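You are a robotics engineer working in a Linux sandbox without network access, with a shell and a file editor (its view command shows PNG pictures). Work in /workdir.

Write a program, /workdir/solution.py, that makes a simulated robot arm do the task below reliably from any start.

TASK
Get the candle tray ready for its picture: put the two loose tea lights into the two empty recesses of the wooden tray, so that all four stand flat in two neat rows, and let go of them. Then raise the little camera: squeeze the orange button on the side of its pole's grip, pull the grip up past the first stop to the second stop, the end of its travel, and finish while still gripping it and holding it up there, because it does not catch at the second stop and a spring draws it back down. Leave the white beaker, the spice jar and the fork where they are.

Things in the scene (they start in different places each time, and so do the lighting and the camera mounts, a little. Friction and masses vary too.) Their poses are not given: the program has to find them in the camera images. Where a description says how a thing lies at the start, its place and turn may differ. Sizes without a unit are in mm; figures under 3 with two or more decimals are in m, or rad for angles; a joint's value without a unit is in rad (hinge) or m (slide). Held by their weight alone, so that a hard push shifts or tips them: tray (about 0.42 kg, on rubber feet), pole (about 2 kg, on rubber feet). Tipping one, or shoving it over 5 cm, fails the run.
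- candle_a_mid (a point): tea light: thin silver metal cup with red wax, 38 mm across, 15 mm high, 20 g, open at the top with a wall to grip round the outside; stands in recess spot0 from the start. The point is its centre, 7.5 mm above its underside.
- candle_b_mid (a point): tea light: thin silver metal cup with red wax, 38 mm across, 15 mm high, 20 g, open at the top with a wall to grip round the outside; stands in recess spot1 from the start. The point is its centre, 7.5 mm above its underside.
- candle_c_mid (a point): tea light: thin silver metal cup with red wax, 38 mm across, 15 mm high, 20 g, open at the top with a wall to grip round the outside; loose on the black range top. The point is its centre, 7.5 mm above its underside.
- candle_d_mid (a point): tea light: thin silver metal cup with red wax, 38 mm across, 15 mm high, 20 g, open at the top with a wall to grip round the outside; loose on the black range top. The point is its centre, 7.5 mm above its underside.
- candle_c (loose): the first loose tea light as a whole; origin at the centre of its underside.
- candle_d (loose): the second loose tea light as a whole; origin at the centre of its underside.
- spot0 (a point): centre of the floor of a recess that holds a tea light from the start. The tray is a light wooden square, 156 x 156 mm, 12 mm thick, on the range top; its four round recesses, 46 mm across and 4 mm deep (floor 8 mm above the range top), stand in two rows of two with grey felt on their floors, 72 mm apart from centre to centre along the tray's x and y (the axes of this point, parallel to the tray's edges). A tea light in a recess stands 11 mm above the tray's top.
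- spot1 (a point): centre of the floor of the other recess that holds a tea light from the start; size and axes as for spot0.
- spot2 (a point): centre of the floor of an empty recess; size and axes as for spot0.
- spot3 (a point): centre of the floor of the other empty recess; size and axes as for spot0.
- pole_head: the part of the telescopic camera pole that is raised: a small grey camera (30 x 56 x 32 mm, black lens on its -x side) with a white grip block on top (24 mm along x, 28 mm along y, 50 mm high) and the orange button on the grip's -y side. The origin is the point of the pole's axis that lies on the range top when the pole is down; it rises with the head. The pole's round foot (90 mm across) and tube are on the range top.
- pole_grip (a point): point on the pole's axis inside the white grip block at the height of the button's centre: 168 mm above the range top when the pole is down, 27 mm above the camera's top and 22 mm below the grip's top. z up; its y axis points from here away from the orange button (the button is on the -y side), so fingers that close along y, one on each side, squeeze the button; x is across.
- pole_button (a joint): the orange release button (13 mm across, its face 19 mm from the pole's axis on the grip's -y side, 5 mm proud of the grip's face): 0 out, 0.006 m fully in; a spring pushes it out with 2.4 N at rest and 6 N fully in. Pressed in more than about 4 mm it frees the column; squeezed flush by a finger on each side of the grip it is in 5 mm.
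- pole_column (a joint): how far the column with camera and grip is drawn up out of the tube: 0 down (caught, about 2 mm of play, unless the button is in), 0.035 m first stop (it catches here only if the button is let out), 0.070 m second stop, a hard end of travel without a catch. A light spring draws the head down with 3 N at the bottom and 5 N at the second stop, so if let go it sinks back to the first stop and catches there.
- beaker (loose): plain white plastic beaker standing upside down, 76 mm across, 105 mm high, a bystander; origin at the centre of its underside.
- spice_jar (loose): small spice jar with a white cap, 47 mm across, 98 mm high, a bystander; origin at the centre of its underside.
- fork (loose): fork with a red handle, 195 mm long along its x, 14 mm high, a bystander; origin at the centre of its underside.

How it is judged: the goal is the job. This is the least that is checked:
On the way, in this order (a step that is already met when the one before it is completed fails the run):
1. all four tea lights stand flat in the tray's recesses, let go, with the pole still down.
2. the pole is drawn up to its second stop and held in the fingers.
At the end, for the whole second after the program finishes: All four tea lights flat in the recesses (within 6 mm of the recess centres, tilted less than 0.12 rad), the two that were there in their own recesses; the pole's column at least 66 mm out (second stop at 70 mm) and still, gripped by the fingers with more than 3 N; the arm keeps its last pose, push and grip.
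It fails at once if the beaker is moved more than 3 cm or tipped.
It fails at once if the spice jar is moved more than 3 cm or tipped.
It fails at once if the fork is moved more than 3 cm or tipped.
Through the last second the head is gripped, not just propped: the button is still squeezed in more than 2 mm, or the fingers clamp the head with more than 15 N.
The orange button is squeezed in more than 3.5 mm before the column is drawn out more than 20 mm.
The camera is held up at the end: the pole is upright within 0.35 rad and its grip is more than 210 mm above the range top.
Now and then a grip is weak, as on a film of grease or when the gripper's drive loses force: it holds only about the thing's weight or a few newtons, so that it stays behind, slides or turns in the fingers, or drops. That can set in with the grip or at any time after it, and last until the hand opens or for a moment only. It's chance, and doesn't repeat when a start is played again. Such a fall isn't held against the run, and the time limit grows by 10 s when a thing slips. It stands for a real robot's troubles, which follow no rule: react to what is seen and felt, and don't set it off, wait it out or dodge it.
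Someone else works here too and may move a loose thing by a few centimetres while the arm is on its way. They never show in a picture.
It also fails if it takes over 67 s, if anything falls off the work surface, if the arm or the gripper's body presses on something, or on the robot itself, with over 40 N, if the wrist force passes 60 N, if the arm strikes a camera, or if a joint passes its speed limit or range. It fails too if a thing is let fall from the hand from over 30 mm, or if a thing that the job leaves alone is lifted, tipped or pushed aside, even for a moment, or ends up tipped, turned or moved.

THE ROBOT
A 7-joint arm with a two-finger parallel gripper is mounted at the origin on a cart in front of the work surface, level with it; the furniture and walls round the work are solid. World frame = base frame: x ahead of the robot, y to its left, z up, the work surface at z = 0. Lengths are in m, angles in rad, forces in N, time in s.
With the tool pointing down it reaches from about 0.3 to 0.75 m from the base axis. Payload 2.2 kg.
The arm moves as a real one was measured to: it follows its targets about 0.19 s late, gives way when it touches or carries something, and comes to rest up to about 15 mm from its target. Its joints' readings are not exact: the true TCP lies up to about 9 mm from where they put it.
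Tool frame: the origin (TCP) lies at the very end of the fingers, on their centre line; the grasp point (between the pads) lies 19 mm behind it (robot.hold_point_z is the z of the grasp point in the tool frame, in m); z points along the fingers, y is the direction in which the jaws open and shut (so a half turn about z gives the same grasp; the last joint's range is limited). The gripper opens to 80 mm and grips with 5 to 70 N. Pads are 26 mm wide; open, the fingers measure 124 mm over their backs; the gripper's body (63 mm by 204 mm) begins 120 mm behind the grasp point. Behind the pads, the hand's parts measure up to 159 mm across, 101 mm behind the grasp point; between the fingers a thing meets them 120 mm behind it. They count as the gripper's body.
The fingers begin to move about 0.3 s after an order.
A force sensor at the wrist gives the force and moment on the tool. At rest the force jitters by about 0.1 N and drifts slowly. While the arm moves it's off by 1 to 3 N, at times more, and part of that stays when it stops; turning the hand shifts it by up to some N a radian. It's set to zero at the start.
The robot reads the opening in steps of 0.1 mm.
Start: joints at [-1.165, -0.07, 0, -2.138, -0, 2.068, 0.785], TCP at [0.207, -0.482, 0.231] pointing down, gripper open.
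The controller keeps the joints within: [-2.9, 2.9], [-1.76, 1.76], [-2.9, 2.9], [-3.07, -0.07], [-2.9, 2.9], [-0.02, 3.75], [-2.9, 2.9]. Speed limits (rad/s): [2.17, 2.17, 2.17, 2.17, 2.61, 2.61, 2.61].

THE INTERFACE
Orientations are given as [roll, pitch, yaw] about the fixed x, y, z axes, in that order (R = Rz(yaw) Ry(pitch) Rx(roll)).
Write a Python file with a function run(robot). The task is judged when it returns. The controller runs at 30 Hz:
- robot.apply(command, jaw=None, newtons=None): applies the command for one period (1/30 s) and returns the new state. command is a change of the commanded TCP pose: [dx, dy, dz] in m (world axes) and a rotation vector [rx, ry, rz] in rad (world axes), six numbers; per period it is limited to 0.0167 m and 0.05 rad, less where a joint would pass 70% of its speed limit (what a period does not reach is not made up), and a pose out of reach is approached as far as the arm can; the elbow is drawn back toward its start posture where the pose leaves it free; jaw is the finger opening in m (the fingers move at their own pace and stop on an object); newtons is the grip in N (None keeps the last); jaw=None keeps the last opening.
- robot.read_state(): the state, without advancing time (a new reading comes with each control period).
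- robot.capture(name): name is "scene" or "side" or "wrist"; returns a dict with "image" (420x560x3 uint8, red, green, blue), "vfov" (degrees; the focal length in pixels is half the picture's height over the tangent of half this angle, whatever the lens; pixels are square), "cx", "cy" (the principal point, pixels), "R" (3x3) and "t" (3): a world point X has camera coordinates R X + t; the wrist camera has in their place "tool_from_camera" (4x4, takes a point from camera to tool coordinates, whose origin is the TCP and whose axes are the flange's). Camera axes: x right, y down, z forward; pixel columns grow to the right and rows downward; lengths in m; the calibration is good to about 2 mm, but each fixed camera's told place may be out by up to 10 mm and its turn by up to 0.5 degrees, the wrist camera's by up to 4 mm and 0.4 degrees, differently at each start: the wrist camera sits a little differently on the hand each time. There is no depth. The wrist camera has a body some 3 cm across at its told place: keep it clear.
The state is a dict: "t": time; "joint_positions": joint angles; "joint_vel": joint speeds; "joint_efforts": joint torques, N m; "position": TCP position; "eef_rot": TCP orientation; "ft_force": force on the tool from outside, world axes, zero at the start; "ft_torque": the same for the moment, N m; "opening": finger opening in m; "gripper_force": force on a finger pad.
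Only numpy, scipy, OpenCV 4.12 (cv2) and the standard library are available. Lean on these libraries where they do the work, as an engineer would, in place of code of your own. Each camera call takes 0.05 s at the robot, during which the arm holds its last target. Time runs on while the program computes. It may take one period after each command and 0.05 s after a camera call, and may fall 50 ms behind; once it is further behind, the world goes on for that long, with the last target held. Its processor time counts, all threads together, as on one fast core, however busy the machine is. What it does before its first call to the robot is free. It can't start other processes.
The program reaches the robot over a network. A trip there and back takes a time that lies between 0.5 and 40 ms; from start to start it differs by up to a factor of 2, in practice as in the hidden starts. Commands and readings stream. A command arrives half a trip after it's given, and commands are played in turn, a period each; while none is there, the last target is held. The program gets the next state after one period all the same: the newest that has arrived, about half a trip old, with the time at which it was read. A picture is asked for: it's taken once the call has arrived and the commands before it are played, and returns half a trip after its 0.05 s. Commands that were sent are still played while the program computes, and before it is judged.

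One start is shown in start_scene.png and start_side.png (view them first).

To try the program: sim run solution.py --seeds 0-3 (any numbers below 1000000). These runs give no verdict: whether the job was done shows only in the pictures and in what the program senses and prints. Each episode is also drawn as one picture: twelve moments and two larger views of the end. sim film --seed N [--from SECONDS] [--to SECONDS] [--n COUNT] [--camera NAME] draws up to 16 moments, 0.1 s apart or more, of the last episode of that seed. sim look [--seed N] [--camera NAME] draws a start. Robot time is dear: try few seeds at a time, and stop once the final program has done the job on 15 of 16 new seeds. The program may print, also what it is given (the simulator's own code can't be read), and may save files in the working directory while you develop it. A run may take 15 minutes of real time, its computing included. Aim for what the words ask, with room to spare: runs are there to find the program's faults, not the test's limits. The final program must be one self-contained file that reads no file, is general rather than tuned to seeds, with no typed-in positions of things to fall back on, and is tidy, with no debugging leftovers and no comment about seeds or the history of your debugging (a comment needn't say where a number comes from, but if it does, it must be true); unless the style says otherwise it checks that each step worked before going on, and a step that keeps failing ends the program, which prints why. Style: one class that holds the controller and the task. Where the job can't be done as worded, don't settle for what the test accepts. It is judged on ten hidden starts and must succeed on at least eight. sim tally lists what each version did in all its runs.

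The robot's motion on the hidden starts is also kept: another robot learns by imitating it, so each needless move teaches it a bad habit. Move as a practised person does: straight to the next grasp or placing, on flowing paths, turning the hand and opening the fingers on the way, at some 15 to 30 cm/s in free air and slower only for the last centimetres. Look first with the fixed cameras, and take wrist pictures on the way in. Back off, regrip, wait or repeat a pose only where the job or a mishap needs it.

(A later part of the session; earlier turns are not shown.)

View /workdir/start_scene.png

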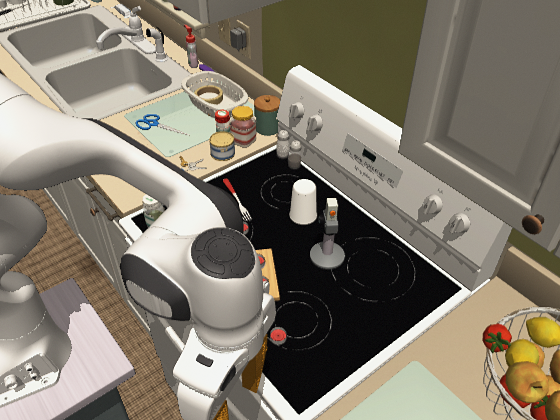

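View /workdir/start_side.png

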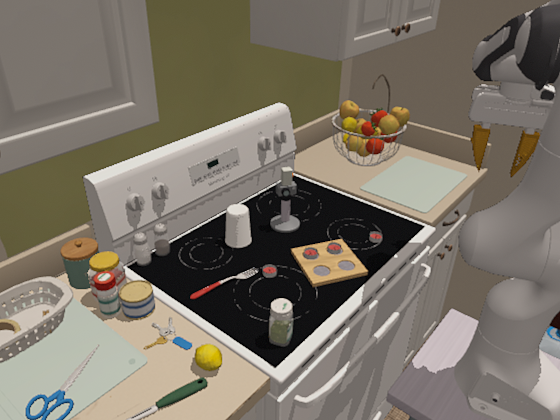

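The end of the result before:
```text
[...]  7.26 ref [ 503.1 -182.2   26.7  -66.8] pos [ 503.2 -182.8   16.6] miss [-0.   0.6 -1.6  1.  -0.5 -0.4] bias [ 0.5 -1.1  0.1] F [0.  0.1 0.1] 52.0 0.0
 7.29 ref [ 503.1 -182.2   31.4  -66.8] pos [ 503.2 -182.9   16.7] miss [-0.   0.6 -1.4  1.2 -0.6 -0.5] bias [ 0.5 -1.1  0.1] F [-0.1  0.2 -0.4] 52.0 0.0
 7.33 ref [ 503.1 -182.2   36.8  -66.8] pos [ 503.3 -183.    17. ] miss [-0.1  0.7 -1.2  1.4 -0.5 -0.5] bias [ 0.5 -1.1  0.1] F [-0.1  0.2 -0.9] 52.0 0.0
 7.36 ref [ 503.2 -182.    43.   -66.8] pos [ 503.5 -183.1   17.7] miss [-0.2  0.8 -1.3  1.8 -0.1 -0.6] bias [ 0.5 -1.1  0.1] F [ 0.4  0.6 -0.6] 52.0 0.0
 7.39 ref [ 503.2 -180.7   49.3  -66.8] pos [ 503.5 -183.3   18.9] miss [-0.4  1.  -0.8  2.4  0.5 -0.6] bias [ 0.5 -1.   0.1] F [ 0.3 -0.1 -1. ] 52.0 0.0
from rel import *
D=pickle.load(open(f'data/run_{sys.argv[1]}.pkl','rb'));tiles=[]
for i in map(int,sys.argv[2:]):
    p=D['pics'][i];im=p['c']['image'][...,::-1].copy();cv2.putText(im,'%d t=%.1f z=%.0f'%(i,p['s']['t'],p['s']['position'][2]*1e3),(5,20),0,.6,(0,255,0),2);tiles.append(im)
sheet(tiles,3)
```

```bash
cd /workdir && python3 dev/show.py 6a50a42a | sed -n 30,75p;  python3 dev/show.py 6a50a42a 12.0 13.9 2; cat dev/loop.py; python3 dev/pics.py 53023012 9 10 11 12 13 5
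```

View /workdir/pics/w.png

```text
 6.50- 6.50 pic12 held_candle   [502.5 -59.4  42.5] [-1.   0.2  5. ] 
 6.50- 6.50 pic12 track_tray    [502.5 -59.4  42.5] True [547.8 -38.8   2.8  67.6]
 4.42- 7.03 pic12 approach      [501.5 -59.   18.3] None 
 7.03- 7.53 pic12 open_hand     [500.7 -59.8  15.6] None 
 7.61- 7.61 pic13 track_tray    [500.8 -60.5  15.7] True [547.6 -38.3   4.2  67.7]
 7.61- 7.61 pic13 fit_wax       [500.8 -60.5  15.7] [500.7 -59.6  14.6   0. ] 
 7.61- 7.61 pic13 track_candle  [500.8 -60.5  15.7] True [500.5 -58.7  12.2   0. ]
 4.42- 7.61 pic13 place         [500.8 -60.5  15.7] None 
 7.61- 7.61 pic13 plan_path     [500.8 -60.5  15.7] len 0.37 top 0.12 end [558.7 159.6   8.7 -71.8] 
 8.52- 8.52 pic14 track_pole    [525.5  22.8 107.3] False 
 8.52- 8.52 pic14 track_candle  [525.5  22.8 107.3] False 
 9.10- 9.10 pic15 track_pole    [554.6 143.1 107. ] False 
 9.10- 9.10 pic15 track_candle  [554.6 143.1 107. ] True [564.1 152.6   2.    0. ]
 9.47- 9.47 pic17 track_pole    [559.4 155.7  67.2] False 
 9.47- 9.47 pic17 track_candle  [559.4 155.7  67.2] True [563.2 150.2   2.5   0. ]
 9.82- 9.82 pic18 track_pole    [562.3 152.4  35.3] False 
 9.82- 9.82 pic18 track_candle  [562.3 152.4  35.3] True [562.5 150.7   1.9   0. ]
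 7.61-10.36 pic18 approach      [562.3 150.8   9.9] None 
10.36-11.03 pic18 close_hand    [562.3 149.7   6.8] 34.74999999999999 
 7.61-11.03 pic18 pick          [562.3 149.7   6.8] None 
11.03-11.03 pic18 plan_path     [562.3 149.7   6.8] len 0.27 top 0.10 end [527.9   8.7  17.1 -71.8] 
11.68-11.68 pic19 fit_wax       [561.9 138.5  68.2] [561.8 142.8  58.    0. ] 
11.68-11.68 pic19 held_candle   [561.9 138.5  68.2] [-2.1  0.1  4.8] 
11.68-11.68 pic19 track_tray    [561.9 138.5  68.2] False 
12.05-12.05 pic20 fit_wax       [542.7  70.2  98.1] [545.4  81.9  98.4   0. ] 
12.05-12.05 pic20 held_candle   [542.7  70.2  98.1] [-2.2  0.2  4.8] 
12.05-12.05 pic20 track_tray    [542.7  70.2  98.1] True [548.4 -39.9  12.8  67.6]
12.46-12.46 pic21 fit_wax       [530.1   9.9  83.6] [530.3  13.9  89.5   0. ] 
12.46-12.46 pic21 held_candle   [530.1   9.9  83.6] [-2.2  0.1  4.8] 
12.46-12.46 pic21 track_tray    [530.1   9.9  83.6] True [547.1 -39.6   3.1  67.5]
12.88-12.88 pic22 fit_wax       [529.2   4.   41. ] [528.8   3.8  46.4   0. ] 
12.88-12.88 pic22 held_candle   [529.2   4.   41. ] [-2.2  0.1  4.8] 
12.88-12.88 pic22 track_tray    [529.2   4.   41. ] True [547.  -38.3   2.4  67.5]
11.03-13.34 pic22 approach      [528.7   4.   17.8] None 
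13.34-13.81 pic22 open_hand     [527.9   4.1  15.9] None 
13.88-13.88 pic23 track_tray    [527.9   4.1  15.9] True [546.8 -37.9   4.3  67.7]
13.88-13.88 pic23 fit_wax       [527.9   4.1  15.9] [527.2   4.1  14.7   0. ] 
13.88-13.88 pic23 track_candle  [527.9   4.1  15.9] True [527.1   5.1  12.3   0. ]
11.03-13.88 pic23 place         [527.9   4.1  15.9] the tea light is not flat in its recess 
14.29-14.29 pic24 track_tray    [527.9   4.3  15.9] True [546.9 -37.8   4.4  67.7]
14.29-14.29 pic24 fit_wax       [527.9   4.3  15.9] [527.2   4.2  14.6   0. ] 
14.29-14.29 pic24 track_candle  [527.9   4.3  15.9] True [527.1   5.1  12.4   0. ]
13.88-14.29 pic24 search_for_candles [527.9   4.3  15.9] None 
14.29-14.29 pic24 plan_path     [527.9   4.3  15.9] len 0.00 top 0.02 end [527.1   5.1  17.9 -71.8] 
14.37-14.37 pic25 track_pole    [527.9   4.4  15.9] False 
14.37-14.37 pic25 fit_wax       [527.9   4.4  15.9] [527.2   4.   15.    0. ] 
12.08 ref [534.   32.8  96.5 -71.8] pos [540.7  62.   98.3] miss [-0.1  0.8 -5.7  4.8  8.2 -1.5] bias [0.9 0.2 0.3] F [-1.   0.2  0.2] 34.7 15.0
12.15 ref [531.5  20.9  91.8 -71.8] pos [537.2  47.   98.5] miss [ 0.3  0.6 -1.   4.3  0.3  0.2] bias [0.9 0.2 0.3] F [-0.5 -2.7 -0.4] 34.7 15.0
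12.22 ref [530.2  13.4  84.  -71.8] pos [534.8  36.1  98.5] miss [-0.2 -0.7 -1.1  4.  -1.7  2.6] bias [0.9 0.2 0.3] F [-0.3 -1.6  1.4] 34.7 15.0
12.28 ref [529.6   9.3  75.7 -71.8] pos [533.1  27.5  97.2] miss [ 0.7  4.1 -1.2  3.3 -1.1  2.8] bias [0.9 0.2 0.3] F [-0.6  0.5  1. ] 34.7 15.0
12.35 ref [529.4   7.2  68.  -71.8] pos [531.9  19.9  93.7] miss [ 0.4  4.6 -0.5  2.3  0.7  2.2] bias [1.  0.3 0.3] F [-0.8  0.2  1. ] 34.7 15.0
12.49 ref [529.3   6.2  60.5 -71.8] pos [529.7   7.8  79.7] miss [-0.4  1.5 -1.9  1.6  2.7  1.7] bias [1.  0.3 0.2] F [-0.2 -0.5  0.1] 34.7 15.0
12.56 ref [529.1   5.8  52.6 -71.8] pos [528.9   5.   71.8] miss [ 0.2  2.  -3.7  2.3  3.3  1.3] bias [1.  0.4 0.1] F [ 0.3 -0.7  0.4] 34.7 15.0
12.62 ref [529.    5.7  45.4 -71.8] pos [528.5   4.   65. ] miss [ 0.8  2.3 -3.7  2.7  0.5  1.1] bias [1.  0.5 0. ] F [-0.6 -0.5  0. ] 34.7 15.0
12.69 ref [528.9   5.6  39.2 -71.8] pos [528.9   4.   58.8] miss [ 0.6  2.4  0.2  2.8 -0.5  0.6] bias [1.  0.5 0. ] F [-0.1  0.2  0.2] 34.7 15.0
12.76 ref [528.7   5.5  33.8 -71.8] pos [529.3   4.   52.4] miss [0.1 2.1 2.1 2.8 0.  0.3] bias [1.  0.6 0. ] F [ 0.5  0.9 -0.1] 34.7 15.0
12.91 ref [528.7   5.6  29.2 -71.8] pos [529.1   4.   38. ] miss [-0.3  1.7  0.9  2.5  0.5  0.6] bias [1.  0.6 0.1] F [ 0.1 -0.1 -1.1] 34.7 15.0
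12.97 ref [528.6   5.8  25.2 -71.8] pos [528.7   4.   32.7] miss [-0.1  1.6  0.7  2.5 -0.7  1. ] bias [1.  0.7 0.1] F [ 0.2 -0.2 -0.9] 34.7 15.0
13.04 ref [528.5   6.   21.7 -71.8] pos [528.5   4.   29. ] miss [ 0.2  1.6  0.6  2.7 -2.2  0.9] bias [1.  0.7 0.1] F [-0.3 -0.2  0.1] 34.7 15.0
13.11 ref [528.4   6.1  18.7 -71.8] pos [528.6   4.   26.2] miss [ 0.2  1.6  2.5  2.6 -2.5  1.1] bias [1.  0.8 0.2] F [-0.4 -0.5  0. ] 34.7 15.0
13.18 ref [528.4   6.3  16.4 -71.8] pos [528.8   4.   23.7] miss [-0.1  1.6  2.8  2.3 -1.8  1.7] bias [1.  0.9 0.3] F [0.1 0.  0.9] 34.7 15.0
13.24 ref [528.4   6.4  15.9 -71.8] pos [528.9   4.1  21.3] miss [-0.3  1.8  1.4  2.  -1.   2.1] bias [1.  0.9 0.4] F [ 0.2 -0.2  0.2] 34.7 15.0
13.31 ref [528.3   6.4  15.8 -71.8] pos [528.8   4.1  18.9] miss [-0.4  2.   0.6  2.  -0.6  2.3] bias [1.  1.  0.4] F [ 0.4 -0.4  0.3] 34.7 15.0
13.38 ref [528.3   6.5  15.7 -71.8] pos [528.5   4.   16.9] miss [-0.3  2.1 -0.   2.  -0.6  2.3] bias [1.  1.1 0.4] F [-0.2 -0.2 -0.3] 34.5 8.2
13.44 ref [528.3   6.5  15.7 -71.8] pos [528.1   4.1  15.9] miss [ 0.1  2.3 -0.1  2.1 -1.3  2.2] bias [1.  1.1 0.4] F [-0.1 -0.2 -0.3] 36.4 1.5
13.51 ref [528.3   6.5  15.7 -71.8] pos [527.9   4.1  15.9] miss [ 0.4  2.3  0.   2.1 -1.7  2.1] bias [1.  1.1 0.4] F [0.  0.1 0.5] 36.6 1.2
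13.57 ref [528.3   6.5  15.7 -71.8] pos [527.9   4.1  15.9] miss [ 0.4  2.4 -0.1  2.1 -1.7  2.1] bias [1.  1.1 0.4] F [-0.   0.1  0.6] 36.6 1.2
13.64 ref [528.3   6.5  15.7 -71.8] pos [527.9   4.1  15.9] miss [ 0.4  2.4 -0.1  2.1 -1.7  2.1] bias [1.  1.1 0.4] F [-0.1  0.1  0.5] 36.6 1.2
13.71 ref [528.3   6.5  15.7 -71.8] pos [527.9   4.1  15.9] miss [ 0.4  2.4 -0.1  2.1 -1.7  2.1] bias [1.  1.1 0.4] F [-0.2 -0.1  0.1] 38.2 0.1
13.78 ref [528.3   6.5  15.7 -71.8] pos [527.9   4.1  15.9] miss [ 0.4  2.4 -0.1  2.1 -1.7  2.1] bias [1.  1.1 0.4] F [-0.4  0.   0.7] 43.5 0.2
import sys,pickle,importlib,numpy as np
sys.path.insert(0,'/workdir')
from arm import *
from types import SimpleNamespace as NS
X,KN=pickle.load(open('/workdir/data/arm.pkl','rb'))
class Sim:
    def __init__(s,rng):
        s.P=unpack(X.copy());s.P['fr']=s.P['fr']*rng.uniform(.75,1.25,7);s.P['load']=s.P['load']+rng.uniform(-.7,.7);s.P['tau']=s.P['tau']+rng.uniform(-.015,.02)
        s.q=Q0.copy();s.v=np.zeros(7);s.u=Q0.copy();s.qd=Q0.copy();s.prev=Q0.copy();s.p,s.R,_=kin(Q0);s.t=0;s.k=kin(s.q,True);s.log=[];s.cmds=[]
    def read_state(s):
        return dict(t=s.t,position=s.k[0],eef_rot=Ro.from_matrix(s.k[1]).as_euler('xyz'),joint_positions=s.q.copy(),ft_force=np.zeros(3),opening=.035)
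    def adv(s):
        m=mats(s.P,*s.k[3:])
        for _ in range(4): s.q,s.v,s.u=step(s.P,*m,s.q,s.v,s.u,s.prev,1/120)
        s.prev=s.qd;s.t+=1/30;s.k=kin(s.q,True);s.log.append(s.k[0])
    def apply(s,c,jaw=None,newtons=None):
        s.p=s.p+c[:3];s.R=Ro.from_rotvec(c[3:]).as_matrix()@s.R;s.qd=ik(s.qd,s.p,s.R,KN);s.cmds.append(c[:3]);s.adv();return s.read_state()
def episode(a):
    mod,seed,tune=a;S=importlib.import_module(mod)
    if tune: S.TUNE.update(tune)
    rng=np.random.default_rng(seed);R=Sim(rng);T=S.CandleTrayTask(R);T.add_thing('beaker',[.9,0,0,0]);out=[]
    def wv(): R.adv();R.adv();T.state=R.read_state()
    T.wrist_view=wv
    for kind in ('pick','place','pick','place','pole'):
        lo,hi={'pick':([.4,-.35],[.66,.23]),'place':([.44,-.2],[.62,.1]),'pole':([.5,-.36],[.63,-.16])}[kind]
        g=np.r_[rng.uniform(lo,hi),dict(pick=.008,place=.016,pole=.154)[kind],np.clip(T.ref[3]+rng.normal()*.6*(rng.random()<.6),-1.4,1.4)];d=np.r_[rng.normal(size=2)*.015,0,0]
        look=lambda v,goal:g+d*(R.k[0][2]-g[2]-.03)
        kw=dict(pick=dict(above=.13,guard=.025,tolerance=.003),place=dict(above=.09,guard=.012,tolerance=.002),pole=dict(above=.11,guard=.055,tolerance=.004,straight=.05))[kind]
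        t0=R.t;n0=len(R.log);c0=len(R.cmds);r=T.approach(g+np.r_[rng.normal(size=2)*.005,0,0],look,.06,touch=(0,0),**kw);t1=R.t
        for n in range(15): T.tick(T.ref,adapt=n<12)
        P=np.array(R.log[n0:]);e=P-g[:3];k=len(e)-np.argmax(e[::-1,2]>.005);l=np.linalg.norm(e[:,:2],axis=1)
        j=np.argmax(P[:,2]>P[0,2]+.013);C=np.array(R.cmds[c0:])
        out.append([l[min(k,len(l)-1)]*1e3,l[k-1:].max()*1e3,l[-1]*1e3,-e[k-1:,2].min()*1e3,e[-1,2]*1e3,t1-t0,np.linalg.norm(P[j,:2]-P[0,:2])*1e3,np.sqrt((np.diff(C,axis=0)**2).sum(1).mean())*1e3,r is not None])
    return out
def report(o):
    o=np.array(o).reshape(-1,9);print('   insert, max-after, final, z-under, z-final, time, lift-dev, cmd-jerk, fail\n   rms',np.sqrt((o**2).mean(0)).round(2),'\n   max',o.max(0).round(2))
if __name__=='__main__':
    from multiprocessing import Pool
    np.set_printoptions(suppress=True,linewidth=200)
    with Pool(4) as p:
        for m in sys.argv[1:]: print(m);report(p.map(episode,[(m,s,None) for s in range(100,116)]))
```

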